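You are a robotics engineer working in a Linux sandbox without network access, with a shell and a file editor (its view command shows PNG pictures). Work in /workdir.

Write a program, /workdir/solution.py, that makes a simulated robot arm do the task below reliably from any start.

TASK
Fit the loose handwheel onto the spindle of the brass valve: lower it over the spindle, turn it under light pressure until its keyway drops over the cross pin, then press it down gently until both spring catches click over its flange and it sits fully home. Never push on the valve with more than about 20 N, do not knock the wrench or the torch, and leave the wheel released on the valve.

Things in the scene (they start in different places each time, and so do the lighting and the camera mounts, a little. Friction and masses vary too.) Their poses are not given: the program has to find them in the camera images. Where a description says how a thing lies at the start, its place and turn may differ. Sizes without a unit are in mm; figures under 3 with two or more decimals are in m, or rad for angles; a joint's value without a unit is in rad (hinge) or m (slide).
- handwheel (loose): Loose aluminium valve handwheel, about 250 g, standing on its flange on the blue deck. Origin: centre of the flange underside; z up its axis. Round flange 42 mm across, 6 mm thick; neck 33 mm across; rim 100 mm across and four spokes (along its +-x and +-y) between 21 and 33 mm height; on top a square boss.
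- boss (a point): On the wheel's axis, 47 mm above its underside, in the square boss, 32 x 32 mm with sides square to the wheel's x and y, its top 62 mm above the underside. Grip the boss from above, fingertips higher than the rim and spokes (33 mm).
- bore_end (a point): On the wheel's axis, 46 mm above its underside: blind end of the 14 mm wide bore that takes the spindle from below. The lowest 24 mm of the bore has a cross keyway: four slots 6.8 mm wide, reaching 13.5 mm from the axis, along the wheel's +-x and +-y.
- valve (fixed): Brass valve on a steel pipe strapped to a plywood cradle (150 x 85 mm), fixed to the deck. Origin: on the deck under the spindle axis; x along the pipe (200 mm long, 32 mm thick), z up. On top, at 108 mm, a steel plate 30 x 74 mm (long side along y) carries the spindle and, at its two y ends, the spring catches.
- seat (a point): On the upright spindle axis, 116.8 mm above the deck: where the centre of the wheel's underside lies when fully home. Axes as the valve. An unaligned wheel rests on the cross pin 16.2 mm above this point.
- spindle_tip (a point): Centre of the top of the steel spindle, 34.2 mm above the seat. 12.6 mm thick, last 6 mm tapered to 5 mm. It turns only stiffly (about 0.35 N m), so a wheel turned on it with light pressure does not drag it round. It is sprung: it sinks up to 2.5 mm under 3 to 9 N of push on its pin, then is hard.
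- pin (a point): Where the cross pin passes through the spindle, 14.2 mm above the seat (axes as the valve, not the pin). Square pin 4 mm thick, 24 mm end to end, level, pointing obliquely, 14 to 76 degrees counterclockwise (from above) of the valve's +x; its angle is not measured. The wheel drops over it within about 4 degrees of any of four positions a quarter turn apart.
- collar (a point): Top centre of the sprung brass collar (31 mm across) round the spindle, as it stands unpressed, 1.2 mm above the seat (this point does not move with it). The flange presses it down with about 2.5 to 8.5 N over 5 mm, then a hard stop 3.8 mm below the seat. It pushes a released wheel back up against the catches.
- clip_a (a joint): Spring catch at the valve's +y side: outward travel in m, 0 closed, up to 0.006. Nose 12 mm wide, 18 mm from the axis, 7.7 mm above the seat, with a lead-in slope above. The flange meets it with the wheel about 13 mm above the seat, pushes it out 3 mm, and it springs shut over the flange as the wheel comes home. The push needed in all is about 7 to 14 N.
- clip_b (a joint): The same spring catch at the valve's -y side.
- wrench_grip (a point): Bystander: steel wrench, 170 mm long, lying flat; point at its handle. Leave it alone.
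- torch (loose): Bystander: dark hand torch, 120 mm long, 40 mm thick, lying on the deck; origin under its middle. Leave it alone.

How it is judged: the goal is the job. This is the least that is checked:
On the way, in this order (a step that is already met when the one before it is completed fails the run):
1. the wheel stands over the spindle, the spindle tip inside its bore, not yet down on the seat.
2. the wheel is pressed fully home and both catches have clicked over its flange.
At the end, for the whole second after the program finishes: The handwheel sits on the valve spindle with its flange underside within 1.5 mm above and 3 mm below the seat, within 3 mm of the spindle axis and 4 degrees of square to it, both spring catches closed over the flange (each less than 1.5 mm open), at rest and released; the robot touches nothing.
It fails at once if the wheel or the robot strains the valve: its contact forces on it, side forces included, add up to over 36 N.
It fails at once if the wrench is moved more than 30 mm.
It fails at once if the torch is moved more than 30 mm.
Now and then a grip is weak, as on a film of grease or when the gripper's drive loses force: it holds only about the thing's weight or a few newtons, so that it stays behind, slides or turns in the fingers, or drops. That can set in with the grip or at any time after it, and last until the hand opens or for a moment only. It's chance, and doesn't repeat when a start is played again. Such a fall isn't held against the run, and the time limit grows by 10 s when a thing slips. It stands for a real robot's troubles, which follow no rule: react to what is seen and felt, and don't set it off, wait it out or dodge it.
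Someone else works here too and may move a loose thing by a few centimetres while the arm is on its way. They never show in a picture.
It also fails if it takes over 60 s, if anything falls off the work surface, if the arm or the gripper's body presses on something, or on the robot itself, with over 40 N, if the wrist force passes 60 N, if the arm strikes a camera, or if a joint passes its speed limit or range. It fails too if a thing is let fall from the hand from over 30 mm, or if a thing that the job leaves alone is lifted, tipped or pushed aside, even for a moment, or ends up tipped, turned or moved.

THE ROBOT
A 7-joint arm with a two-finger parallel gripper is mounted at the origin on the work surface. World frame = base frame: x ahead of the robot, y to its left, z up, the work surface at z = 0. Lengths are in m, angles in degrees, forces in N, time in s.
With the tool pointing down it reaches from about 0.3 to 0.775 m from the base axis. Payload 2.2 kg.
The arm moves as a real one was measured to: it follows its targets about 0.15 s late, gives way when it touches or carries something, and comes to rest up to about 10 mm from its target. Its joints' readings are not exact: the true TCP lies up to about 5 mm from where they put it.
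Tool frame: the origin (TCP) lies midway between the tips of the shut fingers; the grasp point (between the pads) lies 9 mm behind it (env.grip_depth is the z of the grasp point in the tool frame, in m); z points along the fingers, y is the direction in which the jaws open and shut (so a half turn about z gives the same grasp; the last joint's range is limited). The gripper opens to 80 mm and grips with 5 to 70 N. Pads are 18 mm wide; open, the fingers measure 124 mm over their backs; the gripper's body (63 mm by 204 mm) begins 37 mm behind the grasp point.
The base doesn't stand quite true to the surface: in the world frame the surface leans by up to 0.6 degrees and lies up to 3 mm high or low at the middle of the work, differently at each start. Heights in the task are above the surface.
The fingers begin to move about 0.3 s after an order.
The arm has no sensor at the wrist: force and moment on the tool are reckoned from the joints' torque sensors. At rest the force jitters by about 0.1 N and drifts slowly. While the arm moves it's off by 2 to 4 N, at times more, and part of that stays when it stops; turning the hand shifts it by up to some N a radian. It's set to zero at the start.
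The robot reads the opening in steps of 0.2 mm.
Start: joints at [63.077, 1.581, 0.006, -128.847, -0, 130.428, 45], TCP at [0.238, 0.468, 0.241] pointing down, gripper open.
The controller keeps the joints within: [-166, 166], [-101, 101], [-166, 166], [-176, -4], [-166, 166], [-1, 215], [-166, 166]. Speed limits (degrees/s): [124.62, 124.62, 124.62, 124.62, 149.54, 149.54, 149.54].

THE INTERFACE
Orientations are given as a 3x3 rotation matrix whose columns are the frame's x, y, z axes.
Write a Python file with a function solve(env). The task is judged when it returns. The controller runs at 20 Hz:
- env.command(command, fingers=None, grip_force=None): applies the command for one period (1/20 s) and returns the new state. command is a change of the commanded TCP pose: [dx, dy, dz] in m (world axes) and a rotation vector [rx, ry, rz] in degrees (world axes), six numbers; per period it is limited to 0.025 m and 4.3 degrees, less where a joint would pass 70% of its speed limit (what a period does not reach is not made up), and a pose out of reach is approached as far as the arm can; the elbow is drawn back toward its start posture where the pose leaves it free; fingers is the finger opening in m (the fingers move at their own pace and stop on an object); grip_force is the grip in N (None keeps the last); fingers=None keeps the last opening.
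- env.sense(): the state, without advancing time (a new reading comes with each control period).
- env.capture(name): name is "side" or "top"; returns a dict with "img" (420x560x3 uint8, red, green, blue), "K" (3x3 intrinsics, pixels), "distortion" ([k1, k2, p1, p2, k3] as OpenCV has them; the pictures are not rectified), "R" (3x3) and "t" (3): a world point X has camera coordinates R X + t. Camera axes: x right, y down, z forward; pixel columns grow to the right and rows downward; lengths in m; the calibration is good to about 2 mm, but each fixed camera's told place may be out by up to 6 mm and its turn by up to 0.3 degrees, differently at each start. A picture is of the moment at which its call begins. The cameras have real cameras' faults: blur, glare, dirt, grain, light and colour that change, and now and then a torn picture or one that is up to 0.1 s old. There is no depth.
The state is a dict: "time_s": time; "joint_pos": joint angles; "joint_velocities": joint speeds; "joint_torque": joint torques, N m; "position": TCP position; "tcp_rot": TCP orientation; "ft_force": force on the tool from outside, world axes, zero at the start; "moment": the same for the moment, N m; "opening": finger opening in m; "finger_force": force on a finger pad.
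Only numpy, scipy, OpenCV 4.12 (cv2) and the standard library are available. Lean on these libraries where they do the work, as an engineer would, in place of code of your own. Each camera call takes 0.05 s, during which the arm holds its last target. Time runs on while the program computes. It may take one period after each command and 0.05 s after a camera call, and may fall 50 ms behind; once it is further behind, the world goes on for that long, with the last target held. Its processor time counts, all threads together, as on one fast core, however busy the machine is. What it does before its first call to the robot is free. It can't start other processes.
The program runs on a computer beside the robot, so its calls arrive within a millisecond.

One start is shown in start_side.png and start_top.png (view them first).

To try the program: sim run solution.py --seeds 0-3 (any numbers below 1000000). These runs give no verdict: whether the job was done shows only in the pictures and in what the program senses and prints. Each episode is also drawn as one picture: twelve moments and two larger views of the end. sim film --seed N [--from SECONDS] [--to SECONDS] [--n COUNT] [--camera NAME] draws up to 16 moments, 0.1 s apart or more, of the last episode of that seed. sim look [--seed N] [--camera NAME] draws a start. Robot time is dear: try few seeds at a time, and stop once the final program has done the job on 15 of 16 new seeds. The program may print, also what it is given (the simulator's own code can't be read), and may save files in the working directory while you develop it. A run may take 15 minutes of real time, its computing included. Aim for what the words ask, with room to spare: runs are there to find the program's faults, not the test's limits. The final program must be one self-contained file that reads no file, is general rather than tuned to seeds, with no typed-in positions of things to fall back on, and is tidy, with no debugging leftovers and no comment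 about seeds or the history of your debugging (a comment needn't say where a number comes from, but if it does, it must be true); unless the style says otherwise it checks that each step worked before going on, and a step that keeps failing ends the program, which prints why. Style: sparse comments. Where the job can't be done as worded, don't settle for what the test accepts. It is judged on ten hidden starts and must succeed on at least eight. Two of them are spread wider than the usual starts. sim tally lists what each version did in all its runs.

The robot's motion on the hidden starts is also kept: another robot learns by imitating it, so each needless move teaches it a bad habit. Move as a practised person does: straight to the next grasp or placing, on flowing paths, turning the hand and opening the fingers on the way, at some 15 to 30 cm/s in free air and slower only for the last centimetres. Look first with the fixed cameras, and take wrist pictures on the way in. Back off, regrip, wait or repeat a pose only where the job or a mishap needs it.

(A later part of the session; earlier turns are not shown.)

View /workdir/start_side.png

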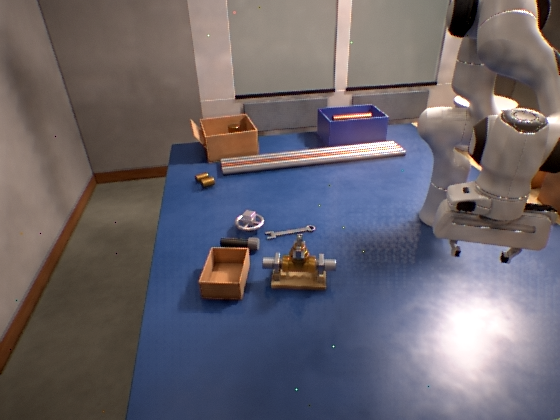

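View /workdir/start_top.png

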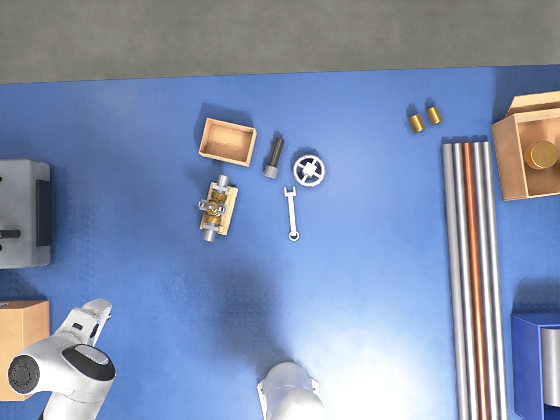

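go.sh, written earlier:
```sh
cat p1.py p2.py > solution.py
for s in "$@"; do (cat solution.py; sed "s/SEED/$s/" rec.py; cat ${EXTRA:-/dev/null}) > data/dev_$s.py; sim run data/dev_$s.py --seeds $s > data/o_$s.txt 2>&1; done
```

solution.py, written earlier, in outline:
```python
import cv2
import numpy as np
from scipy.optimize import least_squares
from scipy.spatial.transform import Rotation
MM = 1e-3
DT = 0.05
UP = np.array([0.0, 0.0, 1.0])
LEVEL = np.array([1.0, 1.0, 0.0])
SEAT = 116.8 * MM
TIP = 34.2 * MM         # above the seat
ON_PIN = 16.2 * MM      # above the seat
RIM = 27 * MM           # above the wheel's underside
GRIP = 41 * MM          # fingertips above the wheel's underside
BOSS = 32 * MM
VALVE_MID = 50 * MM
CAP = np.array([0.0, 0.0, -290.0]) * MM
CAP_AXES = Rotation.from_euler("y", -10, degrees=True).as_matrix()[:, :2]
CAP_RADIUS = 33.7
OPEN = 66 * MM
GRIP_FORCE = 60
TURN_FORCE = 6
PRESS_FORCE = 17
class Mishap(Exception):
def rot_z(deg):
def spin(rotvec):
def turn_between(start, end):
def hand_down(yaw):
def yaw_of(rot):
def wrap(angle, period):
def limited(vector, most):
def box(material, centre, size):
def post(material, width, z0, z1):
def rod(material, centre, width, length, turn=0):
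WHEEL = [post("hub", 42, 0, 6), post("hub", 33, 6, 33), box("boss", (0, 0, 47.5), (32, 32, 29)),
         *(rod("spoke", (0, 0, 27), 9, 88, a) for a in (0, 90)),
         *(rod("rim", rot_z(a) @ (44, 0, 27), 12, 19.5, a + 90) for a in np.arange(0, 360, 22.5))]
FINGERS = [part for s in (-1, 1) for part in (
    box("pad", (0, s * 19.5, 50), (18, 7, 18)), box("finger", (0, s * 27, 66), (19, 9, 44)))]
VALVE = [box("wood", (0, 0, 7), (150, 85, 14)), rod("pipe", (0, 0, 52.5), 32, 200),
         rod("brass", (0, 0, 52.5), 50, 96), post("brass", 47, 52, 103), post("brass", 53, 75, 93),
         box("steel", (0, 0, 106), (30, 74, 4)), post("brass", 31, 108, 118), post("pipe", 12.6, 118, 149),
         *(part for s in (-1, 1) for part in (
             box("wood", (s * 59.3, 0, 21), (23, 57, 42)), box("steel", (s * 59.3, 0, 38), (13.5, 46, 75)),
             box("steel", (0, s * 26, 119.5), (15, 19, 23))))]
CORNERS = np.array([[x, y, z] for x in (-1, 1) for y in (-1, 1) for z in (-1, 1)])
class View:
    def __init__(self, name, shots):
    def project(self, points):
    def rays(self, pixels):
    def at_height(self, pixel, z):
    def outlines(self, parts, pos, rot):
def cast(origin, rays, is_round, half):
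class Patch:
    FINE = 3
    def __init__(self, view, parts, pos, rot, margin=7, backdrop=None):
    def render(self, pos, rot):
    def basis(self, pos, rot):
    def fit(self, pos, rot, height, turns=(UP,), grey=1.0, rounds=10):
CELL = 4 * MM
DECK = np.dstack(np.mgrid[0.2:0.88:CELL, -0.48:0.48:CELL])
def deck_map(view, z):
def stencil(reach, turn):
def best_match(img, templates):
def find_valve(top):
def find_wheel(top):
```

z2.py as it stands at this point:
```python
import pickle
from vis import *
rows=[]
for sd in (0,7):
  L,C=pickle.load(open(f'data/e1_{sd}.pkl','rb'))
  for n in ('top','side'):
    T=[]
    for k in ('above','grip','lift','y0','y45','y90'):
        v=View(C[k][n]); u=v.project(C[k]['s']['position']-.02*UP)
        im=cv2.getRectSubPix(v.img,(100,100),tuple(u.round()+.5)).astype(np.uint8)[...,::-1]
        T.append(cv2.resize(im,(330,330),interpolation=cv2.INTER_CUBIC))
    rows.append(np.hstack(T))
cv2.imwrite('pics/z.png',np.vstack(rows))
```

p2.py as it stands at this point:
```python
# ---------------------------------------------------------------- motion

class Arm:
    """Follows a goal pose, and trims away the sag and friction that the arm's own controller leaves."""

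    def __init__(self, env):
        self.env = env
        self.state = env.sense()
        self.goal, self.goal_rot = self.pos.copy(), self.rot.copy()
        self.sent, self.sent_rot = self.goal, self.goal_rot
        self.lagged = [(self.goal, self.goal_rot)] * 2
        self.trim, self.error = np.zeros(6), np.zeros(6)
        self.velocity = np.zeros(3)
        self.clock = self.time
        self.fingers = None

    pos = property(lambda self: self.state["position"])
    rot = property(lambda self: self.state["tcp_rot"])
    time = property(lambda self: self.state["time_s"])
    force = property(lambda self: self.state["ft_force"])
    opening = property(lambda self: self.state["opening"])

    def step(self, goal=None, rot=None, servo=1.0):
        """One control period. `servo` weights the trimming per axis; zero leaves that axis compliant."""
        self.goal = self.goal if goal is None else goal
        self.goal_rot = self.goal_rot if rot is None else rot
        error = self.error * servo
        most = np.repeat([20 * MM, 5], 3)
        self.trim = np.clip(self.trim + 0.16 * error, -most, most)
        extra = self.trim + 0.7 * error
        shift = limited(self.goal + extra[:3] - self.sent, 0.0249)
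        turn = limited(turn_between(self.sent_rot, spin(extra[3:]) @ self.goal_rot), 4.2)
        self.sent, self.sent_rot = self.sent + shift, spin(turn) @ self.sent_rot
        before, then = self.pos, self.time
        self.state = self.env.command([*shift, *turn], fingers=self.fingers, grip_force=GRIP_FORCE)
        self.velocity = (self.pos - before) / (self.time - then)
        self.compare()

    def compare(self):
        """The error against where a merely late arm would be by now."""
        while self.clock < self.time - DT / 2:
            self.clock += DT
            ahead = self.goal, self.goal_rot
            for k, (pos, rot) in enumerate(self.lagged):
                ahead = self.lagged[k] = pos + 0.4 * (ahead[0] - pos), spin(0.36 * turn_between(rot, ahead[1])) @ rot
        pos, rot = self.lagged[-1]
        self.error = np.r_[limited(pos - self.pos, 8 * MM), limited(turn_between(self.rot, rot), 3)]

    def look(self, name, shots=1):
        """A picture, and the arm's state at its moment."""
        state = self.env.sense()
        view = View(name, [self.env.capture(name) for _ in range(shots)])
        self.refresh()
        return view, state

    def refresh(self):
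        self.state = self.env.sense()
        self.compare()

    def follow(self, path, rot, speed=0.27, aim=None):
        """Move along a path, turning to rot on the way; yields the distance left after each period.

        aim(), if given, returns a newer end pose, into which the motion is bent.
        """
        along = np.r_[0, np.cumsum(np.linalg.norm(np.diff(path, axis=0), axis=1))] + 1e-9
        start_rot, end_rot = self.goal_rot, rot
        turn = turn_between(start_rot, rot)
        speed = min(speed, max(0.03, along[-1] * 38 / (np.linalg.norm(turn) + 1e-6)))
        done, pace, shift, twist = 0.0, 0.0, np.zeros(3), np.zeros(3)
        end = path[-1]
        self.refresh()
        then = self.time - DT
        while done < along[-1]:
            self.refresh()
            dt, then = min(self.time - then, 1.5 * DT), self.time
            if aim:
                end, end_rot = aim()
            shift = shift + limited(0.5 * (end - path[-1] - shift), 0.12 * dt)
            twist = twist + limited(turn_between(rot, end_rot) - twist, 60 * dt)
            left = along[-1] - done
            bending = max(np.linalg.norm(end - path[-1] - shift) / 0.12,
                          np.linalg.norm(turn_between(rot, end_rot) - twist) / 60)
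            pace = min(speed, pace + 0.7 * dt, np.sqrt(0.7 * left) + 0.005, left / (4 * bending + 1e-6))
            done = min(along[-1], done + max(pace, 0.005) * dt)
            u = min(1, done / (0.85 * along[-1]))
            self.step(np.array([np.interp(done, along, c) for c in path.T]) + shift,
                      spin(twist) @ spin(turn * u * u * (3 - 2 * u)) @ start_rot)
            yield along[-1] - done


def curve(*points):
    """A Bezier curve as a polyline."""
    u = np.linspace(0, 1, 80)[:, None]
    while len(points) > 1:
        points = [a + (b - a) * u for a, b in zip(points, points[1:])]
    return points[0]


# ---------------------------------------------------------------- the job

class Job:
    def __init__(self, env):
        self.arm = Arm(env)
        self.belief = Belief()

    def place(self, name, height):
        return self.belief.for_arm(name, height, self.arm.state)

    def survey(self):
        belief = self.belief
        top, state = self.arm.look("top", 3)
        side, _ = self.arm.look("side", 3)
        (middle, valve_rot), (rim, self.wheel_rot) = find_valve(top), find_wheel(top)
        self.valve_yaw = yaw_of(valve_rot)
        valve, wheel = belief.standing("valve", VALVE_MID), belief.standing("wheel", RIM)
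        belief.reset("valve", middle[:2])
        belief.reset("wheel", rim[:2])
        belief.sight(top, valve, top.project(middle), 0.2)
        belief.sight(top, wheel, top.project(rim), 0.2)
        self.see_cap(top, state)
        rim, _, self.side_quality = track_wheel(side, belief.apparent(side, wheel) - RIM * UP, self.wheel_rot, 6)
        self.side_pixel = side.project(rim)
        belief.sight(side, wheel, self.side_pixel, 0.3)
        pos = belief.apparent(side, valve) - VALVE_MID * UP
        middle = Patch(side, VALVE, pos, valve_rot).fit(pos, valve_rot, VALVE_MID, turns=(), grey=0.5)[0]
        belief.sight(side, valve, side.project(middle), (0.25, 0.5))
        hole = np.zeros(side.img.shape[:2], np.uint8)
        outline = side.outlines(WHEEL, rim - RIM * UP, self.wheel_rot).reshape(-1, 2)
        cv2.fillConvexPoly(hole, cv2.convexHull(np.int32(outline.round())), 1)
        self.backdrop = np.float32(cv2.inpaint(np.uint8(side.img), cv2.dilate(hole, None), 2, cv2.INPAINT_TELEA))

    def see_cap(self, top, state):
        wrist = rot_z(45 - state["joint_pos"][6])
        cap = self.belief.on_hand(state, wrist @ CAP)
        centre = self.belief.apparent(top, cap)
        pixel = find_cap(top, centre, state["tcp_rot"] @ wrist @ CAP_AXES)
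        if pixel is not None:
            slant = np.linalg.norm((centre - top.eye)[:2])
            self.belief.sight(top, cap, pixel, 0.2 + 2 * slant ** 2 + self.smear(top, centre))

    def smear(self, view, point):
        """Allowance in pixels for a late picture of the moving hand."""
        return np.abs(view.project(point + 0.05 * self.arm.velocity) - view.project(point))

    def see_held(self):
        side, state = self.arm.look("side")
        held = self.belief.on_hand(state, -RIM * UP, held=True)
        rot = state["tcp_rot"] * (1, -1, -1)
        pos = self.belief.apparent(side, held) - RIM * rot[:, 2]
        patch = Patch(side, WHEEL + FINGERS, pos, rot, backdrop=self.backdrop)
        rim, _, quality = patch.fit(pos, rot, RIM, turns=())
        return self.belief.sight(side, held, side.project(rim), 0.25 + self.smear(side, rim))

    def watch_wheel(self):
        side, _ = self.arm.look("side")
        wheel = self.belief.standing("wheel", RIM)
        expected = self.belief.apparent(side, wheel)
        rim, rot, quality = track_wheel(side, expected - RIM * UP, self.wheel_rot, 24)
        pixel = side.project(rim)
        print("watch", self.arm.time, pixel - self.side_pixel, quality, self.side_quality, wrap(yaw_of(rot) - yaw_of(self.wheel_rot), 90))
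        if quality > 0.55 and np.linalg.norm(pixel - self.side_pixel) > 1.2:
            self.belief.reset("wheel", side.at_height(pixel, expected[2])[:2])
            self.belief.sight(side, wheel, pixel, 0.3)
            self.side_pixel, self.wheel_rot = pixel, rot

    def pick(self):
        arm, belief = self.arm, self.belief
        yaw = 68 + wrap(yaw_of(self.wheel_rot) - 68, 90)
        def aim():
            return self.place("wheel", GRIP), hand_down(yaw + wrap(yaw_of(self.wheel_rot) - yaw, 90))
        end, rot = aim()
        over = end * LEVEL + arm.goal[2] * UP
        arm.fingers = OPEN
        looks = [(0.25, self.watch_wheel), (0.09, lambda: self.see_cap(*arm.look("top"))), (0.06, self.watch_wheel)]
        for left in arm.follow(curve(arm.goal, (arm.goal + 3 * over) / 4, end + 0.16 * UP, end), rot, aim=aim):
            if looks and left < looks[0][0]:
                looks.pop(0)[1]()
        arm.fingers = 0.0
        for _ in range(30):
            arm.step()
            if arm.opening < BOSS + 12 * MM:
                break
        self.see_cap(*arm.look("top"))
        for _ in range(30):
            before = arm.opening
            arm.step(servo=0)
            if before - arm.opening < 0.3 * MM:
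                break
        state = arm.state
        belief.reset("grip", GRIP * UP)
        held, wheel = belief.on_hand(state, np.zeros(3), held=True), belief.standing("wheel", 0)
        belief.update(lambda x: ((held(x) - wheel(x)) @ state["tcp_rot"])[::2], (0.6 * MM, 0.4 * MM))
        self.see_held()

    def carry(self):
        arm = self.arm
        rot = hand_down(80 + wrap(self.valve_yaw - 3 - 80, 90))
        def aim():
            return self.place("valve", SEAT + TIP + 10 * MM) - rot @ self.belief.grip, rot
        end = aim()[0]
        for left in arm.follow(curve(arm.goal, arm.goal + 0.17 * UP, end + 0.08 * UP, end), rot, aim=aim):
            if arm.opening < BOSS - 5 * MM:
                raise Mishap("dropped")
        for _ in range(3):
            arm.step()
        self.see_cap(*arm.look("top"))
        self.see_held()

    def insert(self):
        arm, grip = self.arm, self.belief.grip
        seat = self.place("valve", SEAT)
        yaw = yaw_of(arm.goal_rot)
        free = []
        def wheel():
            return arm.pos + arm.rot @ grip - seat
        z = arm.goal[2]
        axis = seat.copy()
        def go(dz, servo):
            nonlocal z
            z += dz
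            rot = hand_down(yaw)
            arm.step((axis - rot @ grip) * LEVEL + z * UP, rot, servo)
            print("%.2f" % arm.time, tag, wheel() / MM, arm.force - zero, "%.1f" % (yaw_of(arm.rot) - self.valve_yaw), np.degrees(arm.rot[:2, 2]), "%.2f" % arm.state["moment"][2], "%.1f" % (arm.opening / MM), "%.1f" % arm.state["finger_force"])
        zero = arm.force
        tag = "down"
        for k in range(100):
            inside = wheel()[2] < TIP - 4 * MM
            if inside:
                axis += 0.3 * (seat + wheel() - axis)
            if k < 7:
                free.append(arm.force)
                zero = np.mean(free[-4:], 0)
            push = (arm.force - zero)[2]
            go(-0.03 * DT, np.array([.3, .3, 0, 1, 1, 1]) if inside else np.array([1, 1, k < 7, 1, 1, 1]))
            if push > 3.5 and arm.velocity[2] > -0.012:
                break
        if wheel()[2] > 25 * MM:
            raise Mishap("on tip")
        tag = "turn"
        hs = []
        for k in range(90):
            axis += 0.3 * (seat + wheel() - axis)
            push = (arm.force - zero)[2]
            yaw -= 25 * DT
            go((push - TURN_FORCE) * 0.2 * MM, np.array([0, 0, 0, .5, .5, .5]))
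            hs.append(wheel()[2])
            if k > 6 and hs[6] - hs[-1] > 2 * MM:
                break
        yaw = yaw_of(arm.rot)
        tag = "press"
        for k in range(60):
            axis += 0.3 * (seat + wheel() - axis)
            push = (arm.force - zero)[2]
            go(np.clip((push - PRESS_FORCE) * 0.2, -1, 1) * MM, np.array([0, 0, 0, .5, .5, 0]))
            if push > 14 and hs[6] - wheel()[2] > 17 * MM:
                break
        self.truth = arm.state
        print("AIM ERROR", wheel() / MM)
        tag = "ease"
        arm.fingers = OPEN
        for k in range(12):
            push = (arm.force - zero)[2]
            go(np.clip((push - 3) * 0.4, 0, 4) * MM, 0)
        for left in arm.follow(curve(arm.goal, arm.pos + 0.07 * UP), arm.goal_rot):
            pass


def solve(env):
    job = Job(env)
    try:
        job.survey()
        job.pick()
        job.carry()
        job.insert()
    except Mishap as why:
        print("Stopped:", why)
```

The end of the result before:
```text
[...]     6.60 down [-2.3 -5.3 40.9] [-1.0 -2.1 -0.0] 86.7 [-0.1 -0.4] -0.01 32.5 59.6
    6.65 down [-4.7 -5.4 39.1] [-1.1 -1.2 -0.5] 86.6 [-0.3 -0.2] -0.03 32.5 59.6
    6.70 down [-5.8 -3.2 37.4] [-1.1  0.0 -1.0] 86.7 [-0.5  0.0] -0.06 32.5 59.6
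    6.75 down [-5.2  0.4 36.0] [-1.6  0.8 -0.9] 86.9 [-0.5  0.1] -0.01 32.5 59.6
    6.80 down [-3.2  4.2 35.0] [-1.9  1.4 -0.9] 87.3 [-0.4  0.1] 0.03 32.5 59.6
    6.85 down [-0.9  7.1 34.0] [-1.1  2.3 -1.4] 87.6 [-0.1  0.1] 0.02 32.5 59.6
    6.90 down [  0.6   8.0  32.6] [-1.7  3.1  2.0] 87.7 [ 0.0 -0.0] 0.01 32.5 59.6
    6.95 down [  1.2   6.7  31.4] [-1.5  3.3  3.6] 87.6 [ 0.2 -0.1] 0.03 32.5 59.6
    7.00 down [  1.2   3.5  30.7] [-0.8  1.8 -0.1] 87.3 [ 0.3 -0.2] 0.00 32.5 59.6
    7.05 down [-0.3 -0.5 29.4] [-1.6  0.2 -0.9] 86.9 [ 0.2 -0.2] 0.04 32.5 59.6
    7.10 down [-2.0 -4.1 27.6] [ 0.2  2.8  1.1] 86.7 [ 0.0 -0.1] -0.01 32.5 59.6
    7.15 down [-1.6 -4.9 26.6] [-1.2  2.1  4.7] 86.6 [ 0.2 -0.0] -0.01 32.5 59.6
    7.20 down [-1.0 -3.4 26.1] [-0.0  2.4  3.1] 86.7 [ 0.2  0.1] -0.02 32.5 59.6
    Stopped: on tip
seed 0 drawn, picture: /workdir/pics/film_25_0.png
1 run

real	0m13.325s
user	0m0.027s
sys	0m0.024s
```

```bash
cd /workdir; cat > id.py <<'E'
import pickle,numpy as np
from solution import *
np.set_printoptions(precision=2,suppress=True,linewidth=200)
def grid(T,U,Y):
    k=np.round((np.array(T)-T[0])/.05).astype(int); n=k[-1]+1
    idx=np.searchsorted(k,np.arange(n),'right')-1
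    return np.array(U)[idx],np.array([np.interp(np.arange(n),k,c) for c in np.array(Y).T]).T
S=[]
for sd in (0,7):
    L,C=pickle.load(open(f'data/e1_{sd}.pkl','rb'))
    S.append(grid([s['time_s'] for c,s in L],[c for c,s in L],[np.r_[s['position'],yaw_of(s['tcp_rot'])] for c,s in L]))
log=pickle.load(open('data/r_0.pkl','rb')); L=[l for l in log if l[0]=='cmd']
U=np.cumsum([np.array(l[2])[[0,1,2,5]] for l in L],0)+np.r_[log[0][1]['position'],yaw_of(log[0][1]['tcp_rot'])]
S.append(grid([l[1]['time_s'] for l in L],U,[np.r_[l[1]['position'],yaw_of(l[1]['tcp_rot'])] for l in L]))
from scipy.signal import lfilter
for U,Y in S:
  for a in range(4):
    u=np.diff(U[:,a]);y=np.diff(Y[:,a])
    f=lambda p:lfilter([p[2],1-p[0]-p[1]-p[2]],[1,-p[0],-p[1]],u)-y
    r=least_squares(lambda p:f(p)*1e3,[1,-.3,.1]); p=r.x; print(a,p,r.fun.std().round(2),lfilter([p[2],1-p.sum()],[1,-p[0],-p[1]],np.ones(14)))
for l in L[::2]: print('%.2f'%l[1]['time_s'],l[4]*1e3,l[5]*np.repeat([1e3,1],3),l[1]['ft_force'],round(l[1]['opening']*1e3))
E
python3 id.py
```

```text
0 [ 1.43 -0.57 -0.05] 0.35 [-0.05  0.08  0.28  0.5   0.7   0.86  0.97  1.04  1.07  1.08  1.07  1.06  1.04  1.03]
1 [ 1.48 -0.65 -0.05] 0.21 [-0.05  0.1   0.35  0.62  0.86  1.04  1.15  1.2   1.19  1.16  1.11  1.06  1.01  0.98]
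2 [ 1.34 -0.57 -0.28] 0.27 [-0.28 -0.15  0.18  0.55  0.86  1.07  1.17  1.19  1.16  1.11  1.05  1.01  0.98  0.97]
3 [ 0.87 -0.13 -0.23] 52.9 [-0.23  0.07  0.36  0.57  0.71  0.81  0.87  0.92  0.94  0.96  0.98  0.98  0.99  0.99]
0 [ 1.55 -0.59  0.27] 0.41 [0.27 0.46 0.6  0.7  0.77 0.82 0.86 0.89 0.91 0.93 0.94 0.95 0.96 0.96]
1 [ 1.48 -0.64 -0.04] 0.16 [-0.04  0.11  0.34  0.59  0.81  0.99  1.1   1.15  1.17  1.15  1.11  1.07  1.03  1.01]
2 [ 1.34 -0.56 -0.28] 0.36 [-0.28 -0.16  0.16  0.52  0.82  1.03  1.14  1.17  1.15  1.11  1.06  1.02  0.99  0.98]
3 [ 0.88 -0.07  0.06] 145.66 [0.06 0.24 0.41 0.53 0.63 0.71 0.78 0.82 0.86 0.89 0.91 0.93 0.95 0.96]
0 [ 1.3  -0.51 -0.19] 0.95 [-0.19 -0.04  0.26  0.57  0.82  0.99  1.08  1.11  1.1   1.07  1.05  1.02  1.    0.99]
1 [ 1.41 -0.63 -0.19] 0.62 [-0.19 -0.04  0.28  0.64  0.95  1.15  1.25  1.25  1.2   1.12  1.05  0.99  0.96  0.94]
2 [ 1.4  -0.57 -0.14] 0.68 [-0.14 -0.02  0.24  0.52  0.76  0.95  1.06  1.12  1.13  1.11  1.08  1.05  1.02  1.  ]
3 [ 1.19 -0.39 -0.27] 110.85 [-0.27 -0.12  0.16  0.44  0.66  0.81  0.91  0.96  0.99  1.    1.01  1.01  1.01  1.  ]
0.50 [238.96 466.8  240.63] [-0.  0.  0.  0. -0.  0.] [-0.02 -0.1  -0.03] 81
0.60 [246.53 462.42 240.62] [ 1.02 -0.59 -0.   -0.    0.   -0.  ] [-0.4   0.02 -0.08] 81
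0.70 [260.16 454.53 240.53] [ 4.09 -2.44 -0.01  0.    0.    0.11] [-1.86  0.81 -0.31] 81
0.80 [279.86 443.14 240.25] [ 5.34 -3.59 -0.06  0.01  0.02  0.54] [-1.84  2.41 -0.5 ] 78
0.90 [303.22 429.63 239.66] [ 1.6  -1.77 -0.19  0.03  0.04  0.71] [-0.43  1.43 -0.61] 70
1.00 [326.59 416.13 238.7 ] [-4.77  2.95 -0.56  0.05  0.06  0.64] [ 1.41  0.55 -1.  ] 66
1.10 [349.93 402.64 237.32] [-5.6   5.68 -0.66  0.12  0.06  0.46] [ 0.81 -0.62 -0.8 ] 66
1.20 [373.25 389.17 235.4 ] [-2.04  7.32 -0.73  0.24  0.02  0.17] [ 0.19  0.96 -1.12] 66
1.30 [396.52 375.72 232.83] [ 4.05  4.01 -1.29  0.3   0.08 -0.09] [-1.64  0.22  0.97] 66
1.40 [419.71 362.32 229.41] [ 4.43  1.78 -2.25  0.35  0.29 -0.14] [-0.34  2.57 -1.45] 66
1.50 [442.76 349.   224.93] [-0.45  3.54 -2.13  0.49  0.42 -0.01] [ 1.18  1.03 -0.73] 66
1.60 [465.57 335.82 219.06] [-3.68  6.08 -0.43  0.52  0.16  0.15] [ 1.45  0.65 -1.28] 66
1.75 [493.47 319.7  209.09] [-1.69  3.92  1.99  0.35 -0.29  0.17] [ 1.47  0.96 -2.81] 66
1.85 [514.88 307.33 198.27] [ 5.29 -2.64  0.11  0.27 -0.28 -0.23] [ 0.55  1.32 -0.9 ] 66
1.95 [534.77 295.83 184.15] [ 6.21 -3.66 -3.47  0.22  0.05 -0.24] [ 1.69  2.18 -0.57] 66
2.05 [552.19 285.77 166.21] [ 1.96  2.81 -5.62  0.2   0.17  0.12] [ 2.78 -0.54 -0.69] 66
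2.15 [566.05 277.77 144.52] [-1.88  7.32 -2.62  0.18 -0.11  0.39] [ 2.14 -0.98 -1.91] 66
2.25 [575.69 272.21 120.53] [-2.27  7.57  1.23  0.28 -0.41  0.28] [ 0.68 -0.52 -0.82] 66
2.40 [582.07 268.66  92.81] [ 1.34 -3.76  6.93  0.44 -0.39 -0.25] [ 0.33  1.17 -3.5 ] 66
2.55 [584.7  267.18  70.25] [ 1.44 -5.6   5.53  0.52 -0.2  -0.32] [ 2.1  -0.91 -1.26] 66
2.65 [585.45 266.76  56.7 ] [-0.49  0.26  0.25  0.4  -0.24 -0.11] [ 3.39 -1.57 -0.71] 66
2.75 [585.69 266.63  47.11] [-0.3   3.48 -1.33  0.12 -0.42 -0.03] [ 1.74 -2.07 -1.11] 66
2.85 [585.72 266.62  42.08] [ 2.06  0.06  1.97 -0.11 -0.47 -0.26] [ 0.89 -1.39 -1.74] 66
2.95 [585.72 266.62  42.08] [ 2.95 -5.2   5.31 -0.25 -0.29 -0.74] [ 1.78  0.8  -1.67] 66
3.05 [585.72 266.62  42.08] [ 0.86 -6.17  5.02 -0.29 -0.   -0.79] [ 2.65  0.33 -1.33] 66
3.15 [585.72 266.62  42.08] [-4.24 -4.46  1.24 -0.47  0.37 -0.35] [ 3.65 -0.98 -1.32] 66
3.25 [585.72 266.62  42.08] [-7.75 -0.48 -1.14 -0.56  0.54  0.1 ] [ 3.7  -1.81 -0.38] 60
3.35 [585.72 266.62  42.08] [-6.23 -0.62 -0.41 -0.63  0.33  0.11] [ 2.35 -1.22 -0.65] 50
3.45 [585.72 266.62  42.08] [-1.41 -4.82  1.76 -0.78 -0.1  -0.25] [ 0.06 -0.43 -1.08] 40
3.60 [585.72 266.62  42.08] [-0.46 -5.28  2.2  -0.59 -0.13 -0.39] [ 0.4  -0.09 -2.01] 33
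3.75 [585.67 266.46  47.33] [-1.22 -3.56  2.51 -0.56 -0.13 -0.25] [ 0.52  0.09 -3.01] 33
3.85 [585.24 265.13  59.49] [-1.51 -3.36  4.98 -0.51 -0.09 -0.24] [ 0.22 -0.91 -4.73] 33
3.95 [583.64 260.26  78.02] [-2.63 -2.75  7.04 -0.36  0.24 -0.17] [ 0.13 -0.06 -5.64] 33
4.05 [579.97 249.11 100.89] [-4.29 -3.49  5.78 -0.44  0.87 -0.05] [ 0.98  2.3  -5.41] 33
4.15 [574.74 233.2  122.03] [-5.52 -4.95  3.02 -0.48  0.88  0.32] [ 2.29  2.77 -3.67] 33
4.25 [568.56 214.38 140.37] [-6.03 -5.14 -1.09 -0.26  0.38  1.1 ] [ 3.96  0.92 -1.99] 33
4.35 [561.76 193.66 156.3 ] [-5.79 -2.97 -4.65 -0.02 -0.14  1.35] [ 0.78 -0.58 -4.84] 33
4.45 [554.54 171.66 170.2 ] [-5.19  1.02 -6.    0.06 -0.42  1.09] [ 1.75 -0.8  -3.93] 33
4.55 [547.02 148.76 182.37] [-2.25  4.7  -2.55  0.06 -0.62  0.72] [ 0.73 -0.7  -3.13] 33
4.65 [539.29 125.18 193.01] [ 1.4   3.18  2.39  0.06 -0.75  0.43] [-1.13 -0.12 -4.79] 33
4.75 [531.38 101.09 202.32] [ 1.16 -1.2   2.95 -0.02 -0.34  0.25] [ 0.17  1.02 -4.22] 33
4.85 [523.35  76.6  210.41] [-1.98 -2.26 -0.68 -0.1   0.29  0.2 ] [ 0.64  0.61 -3.17] 33
4.95 [515.2   51.79 217.32] [-2.75  2.33 -3.62 -0.07  0.27  0.28] [ 0.1   0.4  -4.02] 33
5.05 [506.98  26.7  223.05] [-0.03  6.89 -2.49 -0.05 -0.15  0.32] [-0.19 -0.94 -3.01] 33
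5.15 [498.68   1.4  227.59] [ 2.97  5.06  1.16 -0.09 -0.38  0.17] [-2.38 -0.44 -3.74] 33
5.25 [490.32 -24.07 230.86] [ 3.17 -1.33  3.01 -0.08 -0.26 -0.11] [-1.77  0.73 -3.63] 33
5.35 [481.92 -49.68 232.61] [ 0.36 -4.13  1.18  0.01  0.13 -0.24] [-0.87  2.65 -3.2 ] 33
5.45 [473.57 -75.13 232.47] [-1.24  0.81 -1.87  0.08  0.26 -0.09] [-0.59 -0.82 -2.02] 33
5.55 [466.19 -97.61 230.14] [ 0.79  7.49 -2.71 -0.01  0.06  0.11] [-0.76 -0.99 -2.82] 33
5.65 [ 460.12 -116.13  225.54] [ 4.21  6.76 -0.78 -0.2  -0.34  0.12] [-2.76 -0.67 -3.76] 33
5.75 [ 455.56 -130.05  218.61] [ 7.76  1.12  0.58 -0.34 -0.92 -0.08] [-0.65  0.34 -3.66] 33
5.85 [ 452.86 -138.29  209.92] [ 6.59 -4.42 -1.05 -0.36 -1.07 -0.27] [-0.82  2.4  -3.78] 33
5.95 [ 452.   -140.95  202.15] [ 5.13 -3.57 -4.99 -0.26 -0.39 -0.26] [-0.28 -0.85 -3.07] 33
6.05 [ 451.94 -141.15  199.25] [ 5.81  1.84 -5.18 -0.03  0.07 -0.2 ] [-2.23 -0.47 -3.47] 33
6.15 [ 451.94 -141.15  199.25] [ 6.87  3.3   0.59  0.25 -0.15 -0.29] [-1.04  0.55 -5.15] 33
6.35 [ 451.62 -140.62  197.75] [-0.14 -6.38  4.82  0.63 -0.31 -1.37] [ 0.02  2.19 -4.25] 33
6.45 [ 451.62 -140.62  194.75] [-4.17 -6.63  0.42  0.7   0.16 -1.34] [ 0.24  2.38 -3.03] 33
6.55 [ 451.62 -140.62  191.75] [-2.7  -0.88 -1.73  0.61  0.19 -0.49] [-1.04  0.11 -3.  ] 33
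6.65 [ 451.62 -140.62  188.75] [ 2.22  5.01 -1.61  0.35 -0.13  0.33] [-1.75 -0.51 -3.42] 33
6.75 [ 451.62 -140.62  185.75] [ 5.48  3.22 -0.87 -0.   -0.51  0.33] [-2.24  1.46 -3.75] 33
6.85 [ 451.62 -140.62  182.75] [ 3.   -4.15 -1.39 -0.11 -0.36 -0.3 ] [-1.75  3.01 -4.28] 33
6.95 [ 451.62 -140.62  179.75] [-0.48 -7.76 -1.89  0.    0.05 -0.71] [-2.21  3.97  0.76] 33
7.05 [ 451.62 -140.62  176.75] [-0.96 -3.6  -3.07  0.17  0.33 -0.26] [-2.26  0.89 -3.77] 33
7.15 [ 450.96 -141.94  173.75] [ 2.    3.95 -2.92  0.14  0.04  0.34] [-1.85  2.82  1.79] 33
```

```bash
cd /workdir; python3 - <<'E'
s=open('p2.py').read()
a=s.index("class Arm"); b=s.index("    def look(")
s=s[:a]+'''class Arm:
    """Follows a goal pose, and trims away the sag and friction that the arm's own controller leaves."""
    LAG = np.repeat([[1.44, 1.22], [-0.585, -0.39]], 3, axis=1)  # second-order response per period
    MOST_TRIM = np.repeat([20 * MM, 5], 3)

    def __init__(self, env):
        self.env = env
        self.state = env.sense()
        self.goal, self.goal_rot = self.pos.copy(), self.rot.copy()
        self.sent, self.sent_rot = self.goal, self.goal_rot
        self.expected = np.zeros((3, 6))  # the last two poses and the last goal, from the present goal
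        self.trim, self.error, self.error_rate = np.zeros((3, 6))
        self.velocity = np.zeros(3)
        self.clock = self.time
        self.fingers = None

    pos = property(lambda self: self.state["position"])
    rot = property(lambda self: self.state["tcp_rot"])
    time = property(lambda self: self.state["time_s"])
    force = property(lambda self: self.state["ft_force"])
    opening = property(lambda self: self.state["opening"])

    def step(self, goal=None, rot=None, servo=1.0):
        """One control period. `servo` weights the trimming per axis; zero leaves that axis compliant."""
        if goal is not None:
            self.expected -= np.r_[goal - self.goal, turn_between(self.goal_rot, rot)]
            self.goal, self.goal_rot = goal, rot
        self.trim = np.clip(self.trim + 0.16 * self.error * servo, -self.MOST_TRIM, self.MOST_TRIM)
        extra = self.trim + (0.3 * self.error + 0.9 * self.error_rate) * servo
        shift = limited(self.goal + extra[:3] - self.sent, 0.0249)
        turn = limited(turn_between(self.sent_rot, spin(extra[3:]) @ self.goal_rot), 4.2)
        self.sent, self.sent_rot = self.sent + shift, spin(turn) @ self.sent_rot
        before, then = self.pos, self.time
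        self.state = self.env.command([*shift, *turn], fingers=self.fingers, grip_force=GRIP_FORCE)
        self.velocity = (self.pos - before) / (self.time - then)
        self.compare()

    def compare(self):
        """The error against where a merely late arm would be by now."""
        periods = round((self.time - self.clock) / DT)
        if periods < 1:
            return
        self.clock += periods * DT
        a, b = self.LAG
        for _ in range(periods):
            last, older, goal = self.expected
            self.expected = np.array([a * last + b * older + (1 - a - b) * goal, last, np.zeros(6)])
        error = self.expected[0] + np.r_[self.goal - self.pos, turn_between(self.rot, self.goal_rot)]
        error = np.r_[limited(error[:3], 10 * MM), limited(error[3:], 3)]
        self.error, self.error_rate = error, (error - self.error) / periods

'''+s[b:]
s=s.replace("if push > 3.5 and arm.velocity[2] > -0.012:","if push > (3.5 if wheel()[2] < 23 * MM else 8) and arm.velocity[2] > -0.012:")
open('p2.py','w').write(s)
E
cat > tr.py <<'E'
import pickle,sys,numpy as np
np.set_printoptions(precision=1,suppress=True,linewidth=200,floatmode='fixed',sign=' ')
L=[l for l in pickle.load(open(f'data/r_{sys.argv[1]}.pkl','rb')) if l[0]=='cmd' and float(sys.argv[2])<l[1]['time_s']<float(sys.argv[3])]
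for l in L[::int(sys.argv[4])]: print('%.2f'%l[1]['time_s'],l[4]*1e3,l[1]['position']*1e3,l[5]*np.repeat([1e3,1],3),l[1]['ft_force'],'%.1f %.0f'%(l[1]['opening']*1e3,l[1]['finger_force']))
E
bash go.sh 0; cat data/o_0.txt; python3 tr.py 0 2 6.4 2
```

```text
seed 0: ran (12.2 s, 0.15 s of it while the program computed)
  peaks (forces smoothed over 0.04 s; joint_speed as a share of its limit): {'wrist_N': 13.15, 'joint_speed': 0.36}
  printed:
    watch 1.65 [ 0.0 -0.1] 0.9280003999349503 0.9257227531020734 1.0874750427675792
    watch 2.45 [-0.0  0.0] 0.9266820694407037 0.9257227531020734 1.0577705603054852
    6.35 down [-2.3 -1.2 42.6] [-0.2  0.5  1.1] 87.8 [-0.2 -0.7] -0.03 32.3 60.0
    6.40 down [-1.5 -1.4 43.2] [ 0.4 -0.4  1.0] 87.8 [-0.1 -0.7] -0.03 32.3 60.0
    6.45 down [-1.3 -1.6 43.4] [-0.2 -0.2  0.5] 87.7 [-0.0 -0.7] -0.03 32.3 60.0
    6.50 down [-1.4 -1.5 43.2] [-0.2 -0.4  0.6] 87.6 [-0.0 -0.6] -0.02 32.3 60.0
    6.55 down [-1.6 -1.3 42.6] [-0.3 -0.4  0.2] 87.5 [-0.1 -0.5] -0.02 32.3 60.0
    6.60 down [-1.6 -0.9 41.5] [-0.2 -0.2  0.3] 87.4 [-0.1 -0.4] -0.01 32.3 60.0
    6.65 down [-1.4 -0.6 40.0] [-0.0  0.3  0.2] 87.3 [-0.2 -0.3] -0.03 32.3 60.0
    6.70 down [-0.9 -0.3 38.2] [ 0.3  1.0  0.0] 87.3 [-0.1 -0.3] -0.06 32.3 60.0
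    6.75 down [-0.6 -0.3 36.3] [-0.1  1.0  0.0] 87.2 [-0.1 -0.2] -0.03 32.3 60.0
    6.80 down [-0.3 -0.3 34.3] [-1.0  1.0 -0.4] 87.2 [-0.2 -0.2] -0.01 32.3 60.0
    6.85 down [-0.1 -0.4 32.5] [-0.7  1.0 -0.8] 87.1 [-0.2 -0.2] -0.03 32.3 60.0
    6.90 down [ 0.0 -0.6 30.8] [-0.9  1.1  0.3] 87.1 [-0.2 -0.1] -0.03 32.3 60.0
    6.95 down [ 0.2 -0.6 29.3] [-1.1  0.9  0.3] 87.0 [-0.2 -0.1] -0.01 32.3 60.0
    7.00 down [ 0.4 -0.6 27.9] [-1.3  1.0 -0.2] 87.0 [-0.2 -0.0] -0.02 32.3 60.0
    7.05 down [ 0.4 -0.5 26.5] [-1.9  0.4  1.4] 87.0 [-0.1 -0.0] 0.02 32.3 60.0
    7.10 down [ 0.3 -0.6 25.2] [-2.0  0.8  0.2] 87.0 [-0.1 -0.0] -0.02 32.3 60.0
    7.15 down [ 0.1 -0.7 23.9] [-1.8  0.7  0.5] 87.0 [-0.1  0.0] -0.01 32.3 60.0
    7.20 down [ 0.1 -0.8 22.4] [-1.1  1.4  0.2] 87.0 [-0.1  0.0] -0.03 32.3 60.0
    7.25 down [ 0.2 -0.8 21.0] [-0.8  0.8 -0.5] 87.0 [-0.1  0.0] -0.04 32.3 60.0
    7.30 down [ 0.2 -0.8 19.4] [-0.7  0.3 -0.2] 87.0 [-0.1  0.0] -0.02 32.3 60.0
    7.35 down [ 0.2 -0.8 17.8] [-0.7  0.2 -0.2] 87.0 [-0.1  0.0] -0.01 32.3 60.0
    7.40 down [ 0.2 -0.8 16.3] [-0.6 -0.0 -0.1] 87.0 [-0.1  0.0] -0.00 32.3 60.0
    7.45 down [ 0.3 -0.8 14.7] [-0.7 -0.3  1.2] 87.0 [-0.0  0.0] 0.02 32.3 60.0
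    7.50 down [ 0.5 -0.8 13.7] [-1.3  0.1  3.9] 87.0 [-0.0  0.0] -0.03 32.3 60.0
    7.55 down [ 0.6 -0.9 13.3] [-1.7  0.5  5.0] 87.0 [ 0.0  0.0] -0.04 32.3 60.0
    7.60 turn [ 0.6 -0.9 13.2] [-1.5  0.6  5.4] 87.0 [ 0.0  0.1] -0.05 32.3 60.0
    7.65 turn [ 0.6 -0.9 13.1] [-1.3  0.6  5.7] 87.0 [ 0.1  0.1] -0.04 32.3 60.0
    7.70 turn [ 0.6 -0.9 12.9] [-1.4  0.9  5.9] 86.8 [ 0.1  0.1] -0.05 32.3 60.0
    7.75 turn [ 0.7 -1.0 12.9] [-1.0  1.0  5.8] 86.5 [ 0.2  0.2] -0.06 32.3 60.0
    7.80 turn [ 0.8 -1.2 12.9] [-0.8  1.2  5.8] 85.9 [ 0.3  0.3] -0.06 32.3 60.0
    7.85 turn [ 0.8 -1.4 12.9] [-0.3  0.7  6.2] 85.0 [ 0.3  0.3] -0.06 32.3 60.0
    7.90 turn [ 0.9 -1.4 13.0] [-0.1  0.5  6.3] 83.9 [ 0.4  0.3] -0.07 32.3 60.0
    7.95 turn [ 1.0 -1.5 12.9] [-0.2 -0.0  6.0] 82.7 [ 0.4  0.2] -0.05 32.3 60.0
    8.00 turn [ 1.0 -1.7 12.9] [-0.2 -0.2  6.5] 81.4 [ 0.4  0.2] -0.04 32.3 60.0
    8.05 turn [ 1.0 -1.7 12.8] [ 0.6  0.3  6.6] 80.2 [ 0.4  0.2] -0.08 32.3 60.0
    8.10 turn [ 1.0 -1.8 12.8] [ 1.0  0.4  6.5] 78.9 [ 0.5  0.2] -0.09 32.3 60.0
    8.15 turn [ 1.0 -1.8 12.9] [ 0.9 -0.0  6.5] 77.6 [ 0.5  0.2] -0.08 32.3 60.0
    8.20 turn [ 1.0 -1.8 12.9] [ 1.1 -0.5  6.5] 76.2 [ 0.5  0.2] -0.06 32.3 60.0
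    8.25 turn [ 1.0 -1.8 12.9] [ 0.6 -1.1  6.6] 74.9 [ 0.5  0.2] -0.03 32.3 60.0
    8.30 turn [ 0.7 -1.6 12.2] [ 1.5 -0.6  2.0] 73.6 [ 0.4  0.2] -0.04 32.3 60.0
    8.35 turn [ 0.3 -1.3 10.9] [ 1.3 -1.5  3.6] 72.2 [ 0.3  0.2] -0.01 32.3 60.0
    8.40 press [ 0.3 -1.0  9.7] [ 0.7 -1.0  3.9] 70.9 [ 0.3  0.2] -0.01 32.3 60.0
    8.45 press [ 0.4 -0.9  8.9] [ 1.0 -1.4  4.6] 69.8 [ 0.2  0.2] -0.10 32.3 60.0
    8.50 press [ 0.5 -0.7  8.4] [ 1.3 -1.6  4.7] 69.8 [ 0.3  0.2] -0.05 32.3 60.0
    8.55 press [ 0.7 -0.5  8.0] [ 1.0 -1.5  4.9] 70.1 [ 0.3  0.2] -0.05 32.3 60.0
    8.60 press [ 0.8 -0.4  7.7] [ 0.9 -2.2  5.1] 70.3 [ 0.3  0.2] -0.02 32.3 60.0
    8.65 press [ 0.8 -0.5  7.2] [ 0.7 -2.0  5.4] 70.4 [ 0.3  0.2] -0.02 32.3 60.0
    8.70 press [ 0.8 -0.5  6.7] [ 0.5 -1.9  5.8] 70.5 [ 0.2  0.2] -0.02 32.3 60.0
    8.75 press [ 0.8 -0.4  6.0] [ 1.2 -2.1  2.6] 70.6 [ 0.2  0.2] -0.04 32.3 60.0
    8.80 press [ 0.6 -0.3  4.7] [ 1.4 -2.4  2.5] 70.6 [ 0.1  0.2] -0.04 32.3 60.0
    8.85 press [ 0.5 -0.4  2.9] [ 1.1 -1.9  2.5] 70.6 [ 0.1  0.2] -0.05 32.3 60.0
    8.90 press [ 0.4 -0.4  0.9] [ 1.0 -2.0  1.9] 70.6 [-0.0  0.2] -0.03 32.3 60.0
    8.95 press [ 0.2 -0.3 -1.3] [ 0.3 -2.5  3.4] 70.7 [-0.1  0.2] 0.01 32.3 60.0
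    9.00 press [ 0.5 -0.3 -2.7] [-0.6 -2.7  6.3] 70.7 [-0.1  0.1] 0.02 32.3 60.0
    9.05 press [ 0.6 -0.3 -3.0] [-1.5 -2.7  6.6] 70.7 [-0.1  0.1] 0.03 32.3 60.0
    9.10 press [ 0.6 -0.3 -3.0] [-1.4 -2.4  6.9] 70.7 [-0.1  0.1] 0.04 32.3 60.0
    9.15 press [ 0.6 -0.3 -3.0] [-1.5 -2.7  7.0] 70.7 [-0.1  0.2] 0.04 32.3 60.0
    9.20 press [ 0.6 -0.3 -3.0] [-1.6 -2.6  7.3] 70.7 [-0.1  0.2] 0.03 32.3 60.0
    9.25 press [ 0.6 -0.3 -3.1] [-1.8 -2.6  7.7] 70.7 [-0.1  0.2] 0.05 32.3 60.0
    9.30 press [ 0.6 -0.3 -3.4] [-1.7 -2.6  8.1] 70.7 [-0.1  0.2] 0.03 32.3 60.0
    9.35 press [ 0.6 -0.3 -3.9] [-1.4 -2.4  8.5] 70.7 [-0.1  0.2] 0.01 32.3 60.0
    9.40 press [ 0.6 -0.3 -4.5] [-1.9 -2.3  9.0] 70.7 [-0.1  0.2] 0.02 32.3 60.0
    9.45 press [ 0.6 -0.3 -5.1] [-2.3 -2.5  9.5] 70.7 [-0.1  0.2] 0.03 32.3 60.0
    9.50 press [ 0.9 -0.4 -5.2] [-3.0 -2.7 12.2] 70.7 [-0.0  0.1] 0.01 32.3 60.0
    9.55 press [ 0.9 -0.4 -5.2] [-2.9 -2.1 12.8] 70.7 [ 0.0  0.1] 0.00 32.3 60.0
    9.60 press [ 1.0 -0.4 -5.3] [-3.4 -2.3 14.1] 70.7 [ 0.0  0.1] 0.01 32.3 60.0
    9.65 press [ 1.0 -0.4 -5.3] [-3.7 -2.3 15.0] 70.7 [ 0.0  0.2] 0.02 32.3 60.0
    AIM ERROR [ 1.0 -0.4 -5.3]
    9.70 ease [ 1.0 -0.4 -5.3] [-4.0 -2.3 15.9] 70.7 [ 0.0  0.2] 0.02 32.3 60.0
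    9.75 ease [ 1.0 -0.4 -5.3] [-3.9 -2.7 15.8] 70.7 [ 0.1  0.2] 0.02 32.3 60.0
    9.80 ease [ 1.0 -0.4 -5.3] [-4.0 -2.2 15.5] 70.7 [ 0.1  0.2] 0.02 32.3 60.0
    9.85 ease [ 1.2 -0.5 -5.2] [-3.8 -2.6 12.3] 70.7 [ 0.1  0.2] 0.02 32.3 60.0
    9.90 ease [ 1.3 -0.6 -5.1] [-3.6 -2.6  8.9] 70.6 [ 0.1  0.2] 0.02 32.3 60.0
    9.95 ease [ 1.4 -0.6 -4.8] [-4.2 -2.9  7.8] 70.6 [ 0.1  0.2] 0.04 32.3 60.0
    10.00 ease [ 2.1 -0.7 -4.0] [ 0.1 -3.3  3.1] 70.7 [ 0.2  0.1] -0.01 34.5 0.6
    10.05 ease [ 4.2 -0.5 -2.2] [ 0.1 -1.4  3.4] 70.7 [ 0.5  0.1] 0.04 38.4 0.0
    10.10 ease [ 6.3 -0.3 -0.4] [ 1.2 -0.8  4.5] 70.8 [ 0.7  0.0] -0.01 43.0 0.0
    10.15 ease [ 7.7 -0.0  1.0] [ 2.0 -0.4  4.5] 70.9 [ 0.9 -0.0] -0.04 48.1 0.0
    10.20 ease [ 8.3  0.2  1.8] [ 1.6 -0.8  3.9] 71.0 [ 1.0 -0.0] -0.02 52.9 0.0
    10.25 ease [ 8.5  0.2  2.2] [ 1.5 -0.9  3.8] 71.0 [ 1.1 -0.0] -0.03 58.0 0.0
seed 0 drawn, picture: /workdir/pics/film_26_0.png
1 run
2.05 [ 552.2  285.8  166.2] [ 523.6  299.0  192.6] [ 3.1  1.0 -1.3  0.2 -0.1 -0.1] [ 2.4  0.2 -1.2] 66.1 0
2.15 [ 566.0  277.8  144.5] [ 542.8  287.6  175.6] [ 1.9  2.5 -0.7  0.2 -0.2 -0.0] [ 1.4  0.4 -2.2] 66.1 0
2.25 [ 575.7  272.2  120.5] [ 558.3  280.0  154.7] [ 2.3  1.8  0.4  0.3 -0.3 -0.0] [ 0.5 -0.2 -0.3] 66.1 0
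2.40 [ 582.1  268.6   92.8] [ 574.2  273.5  120.4] [ 2.5 -1.1  3.2  0.4 -0.4 -0.1] [ 1.1 -0.3 -3.1] 66.1 0
2.55 [ 584.7  267.1   70.2] [ 582.5  270.4   93.1] [ 1.5 -2.6  3.2  0.4 -0.4 -0.2] [ 2.1 -1.0 -1.5] 66.1 0
2.65 [ 585.4  266.7   56.7] [ 585.0  269.3   78.1] [ 0.5 -2.7  0.5  0.3 -0.4 -0.2] [ 3.0 -0.7 -1.0] 66.1 0
2.75 [ 585.7  266.5   47.1] [ 585.8  268.4   62.3] [ 0.2 -2.4 -0.7  0.2 -0.4 -0.2] [ 1.4 -1.0 -1.5] 66.1 0
2.85 [ 585.7  266.5   42.1] [ 586.6  267.9   48.9] [-0.0 -1.7  0.6  0.2 -0.3 -0.2] [ 1.1 -1.5 -1.9] 66.1 0
2.95 [ 585.7  266.5   42.1] [ 587.9  268.2   41.4] [-1.2 -1.6  1.5  0.0 -0.2 -0.1] [ 2.4 -0.4 -1.3] 66.1 0
3.05 [ 585.7  266.5   42.1] [ 588.8  268.7   40.2] [-2.6 -2.1  0.6 -0.2 -0.1 -0.1] [ 2.5 -0.3 -0.8] 66.1 0
3.15 [ 585.7  266.5   42.1] [ 589.5  269.1   40.7] [-3.6 -2.5 -0.9 -0.4 -0.0  0.0] [ 3.1 -0.4 -1.0] 66.1 0
3.25 [ 585.7  266.5   42.1] [ 589.4  269.2   40.5] [-3.8 -2.6 -0.3 -0.5 -0.1  0.1] [ 3.1 -0.5 -0.8] 59.8 0
3.35 [ 585.7  266.5   42.1] [ 589.2  269.4   40.4] [-3.6 -2.7  0.9 -0.6 -0.1  0.1] [ 2.8 -0.5 -0.9] 50.3 0
3.45 [ 585.7  266.5   42.1] [ 589.2  269.4   40.3] [-3.5 -2.9  1.6 -0.7 -0.2  0.1] [ 2.6 -0.5 -0.8] 40.4 0
3.60 [ 585.7  266.5   42.1] [ 589.4  268.7   40.2] [-3.7 -2.2  2.1 -0.6 -0.1 -0.0] [ 1.9 -0.5  0.8] 32.3 60
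3.75 [ 585.7  266.4   47.3] [ 589.4  268.7   40.2] [-3.7 -2.2  2.0 -0.6 -0.1 -0.1] [ 1.7 -0.1  0.0] 32.3 60
3.85 [ 585.2  265.0   59.5] [ 589.5  268.6   40.5] [-3.8 -2.2  2.9 -0.6 -0.1 -0.2] [ 2.0 -0.2 -4.2] 32.3 60
3.95 [ 583.6  260.2   78.0] [ 590.2  268.5   44.5] [-4.0 -2.4  6.8 -0.4 -0.0 -0.5] [ 0.9  0.2 -5.9] 32.3 60
4.05 [ 580.0  249.0  100.9] [ 593.2  267.9   59.2] [-5.5 -3.4  7.6 -0.5  0.6 -0.5] [ 1.5  2.5 -5.8] 32.3 60
4.15 [ 574.8  233.1  122.0] [ 593.2  261.6   83.7] [-7.6 -4.6  4.6 -0.8  1.4 -0.3] [ 2.5  2.8 -3.7] 32.3 60
4.25 [ 568.6  214.3  140.4] [ 588.3  246.6  110.7] [-8.8 -4.6  1.2 -0.6  1.1  0.5] [ 3.9  0.8 -2.3] 32.3 60
4.35 [ 561.9  193.6  156.4] [ 580.3  225.3  133.8] [-9.5 -2.4 -1.9 -0.3  0.6  1.0] [ 0.9 -0.6 -5.0] 32.3 60
4.45 [ 554.7  171.6  170.3] [ 569.7  202.1  150.7] [-6.4  1.4 -1.7 -0.2  0.2  1.0] [ 1.5 -0.8 -4.1] 32.3 60
4.55 [ 547.2  148.7  182.5] [ 559.3  180.5  164.1] [-2.3  2.6  0.8 -0.1 -0.1  1.0] [ 0.6 -0.0 -3.1] 32.3 60
4.65 [ 539.5  125.1  193.1] [ 551.1  159.1  177.2] [-0.5  0.9  1.8 -0.0 -0.2  0.8] [-0.5  0.3 -3.9] 32.3 60
4.75 [ 531.6  101.0  202.5] [ 543.2  134.8  189.3] [-0.4  0.2  0.9  0.0 -0.2  0.6] [ 0.5  0.1 -3.8] 32.3 60
4.85 [ 523.6   76.5  210.6] [ 534.5  109.0  199.2] [ 0.1  1.8  0.1  0.0 -0.3  0.5] [ 0.2 -0.5 -3.8] 32.3 60
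4.95 [ 515.5   51.6  217.5] [ 525.6   84.7  207.5] [ 1.1  2.8  0.1  0.0 -0.3  0.4] [-0.5  0.8 -4.9] 32.3 60
5.05 [ 507.3   26.5  223.2] [ 517.2   61.4  215.0] [ 1.8  1.8  0.2 -0.0 -0.2  0.2] [-0.1  0.7 -3.3] 32.3 60
5.15 [ 499.1    1.2  227.8] [ 509.1   36.7  221.5] [ 1.9  0.7 -0.1 -0.0 -0.2  0.1] [-1.9  0.1 -3.0] 32.3 60
5.25 [490.7 -24.3 231.1] [ 500.9   10.4  226.6] [ 1.8  1.3 -0.3 -0.0 -0.1  0.0] [-1.4 -0.7 -3.1] 32.3 60
5.35 [482.4 -49.9 232.8] [492.4 -15.4 230.4] [ 1.9  2.2 -0.3 -0.0 -0.1  0.0] [-1.3  1.2 -3.4] 32.3 60
5.45 [474.1 -75.4 232.7] [483.9 -40.0 232.8] [ 2.1  1.8 -0.2 -0.0 -0.0 -0.0] [-1.2 -0.1 -2.7] 32.3 60
5.55 [466.7 -97.8 230.3] [475.3 -64.9 233.8] [ 2.2  0.8 -0.3 -0.0  0.0 -0.1] [-0.8  1.0 -3.1] 32.3 60
5.65 [ 460.7 -116.3  225.7] [466.4 -89.3 232.7] [ 2.9  0.9 -0.5 -0.0 -0.1 -0.1] [-2.2 -0.2 -3.3] 32.3 60
5.75 [ 456.2 -130.1  218.8] [ 457.9 -109.5  229.6] [ 4.3  1.1 -0.7 -0.1 -0.4 -0.1] [-0.1 -0.8 -2.9] 32.3 60
5.85 [ 453.5 -138.3  210.0] [ 450.7 -123.3  225.5] [ 6.2 -0.8 -1.6 -0.3 -0.9 -0.1] [-1.2  1.1 -4.0] 32.3 60
5.95 [ 452.7 -140.9  202.3] [ 446.8 -132.6  220.2] [ 7.2 -3.5 -4.1 -0.4 -0.8 -0.3] [-0.8 -0.5 -3.4] 32.3 60
6.05 [ 452.6 -141.1  199.5] [ 445.3 -138.4  211.6] [ 7.1 -4.4 -5.5 -0.2 -0.4 -0.4] [-2.0  0.7 -3.6] 32.3 60
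6.15 [ 452.6 -141.1  199.5] [ 446.0 -141.2  202.6] [ 6.5 -3.3 -3.5  0.1 -0.4 -0.6] [-0.9  1.3 -5.1] 32.3 60
6.35 [ 452.3 -140.5  198.0] [ 450.1 -141.2  197.9] [ 3.0 -1.2  0.5  0.7 -0.3 -0.8] [-0.7  1.7 -4.3] 32.3 60
```

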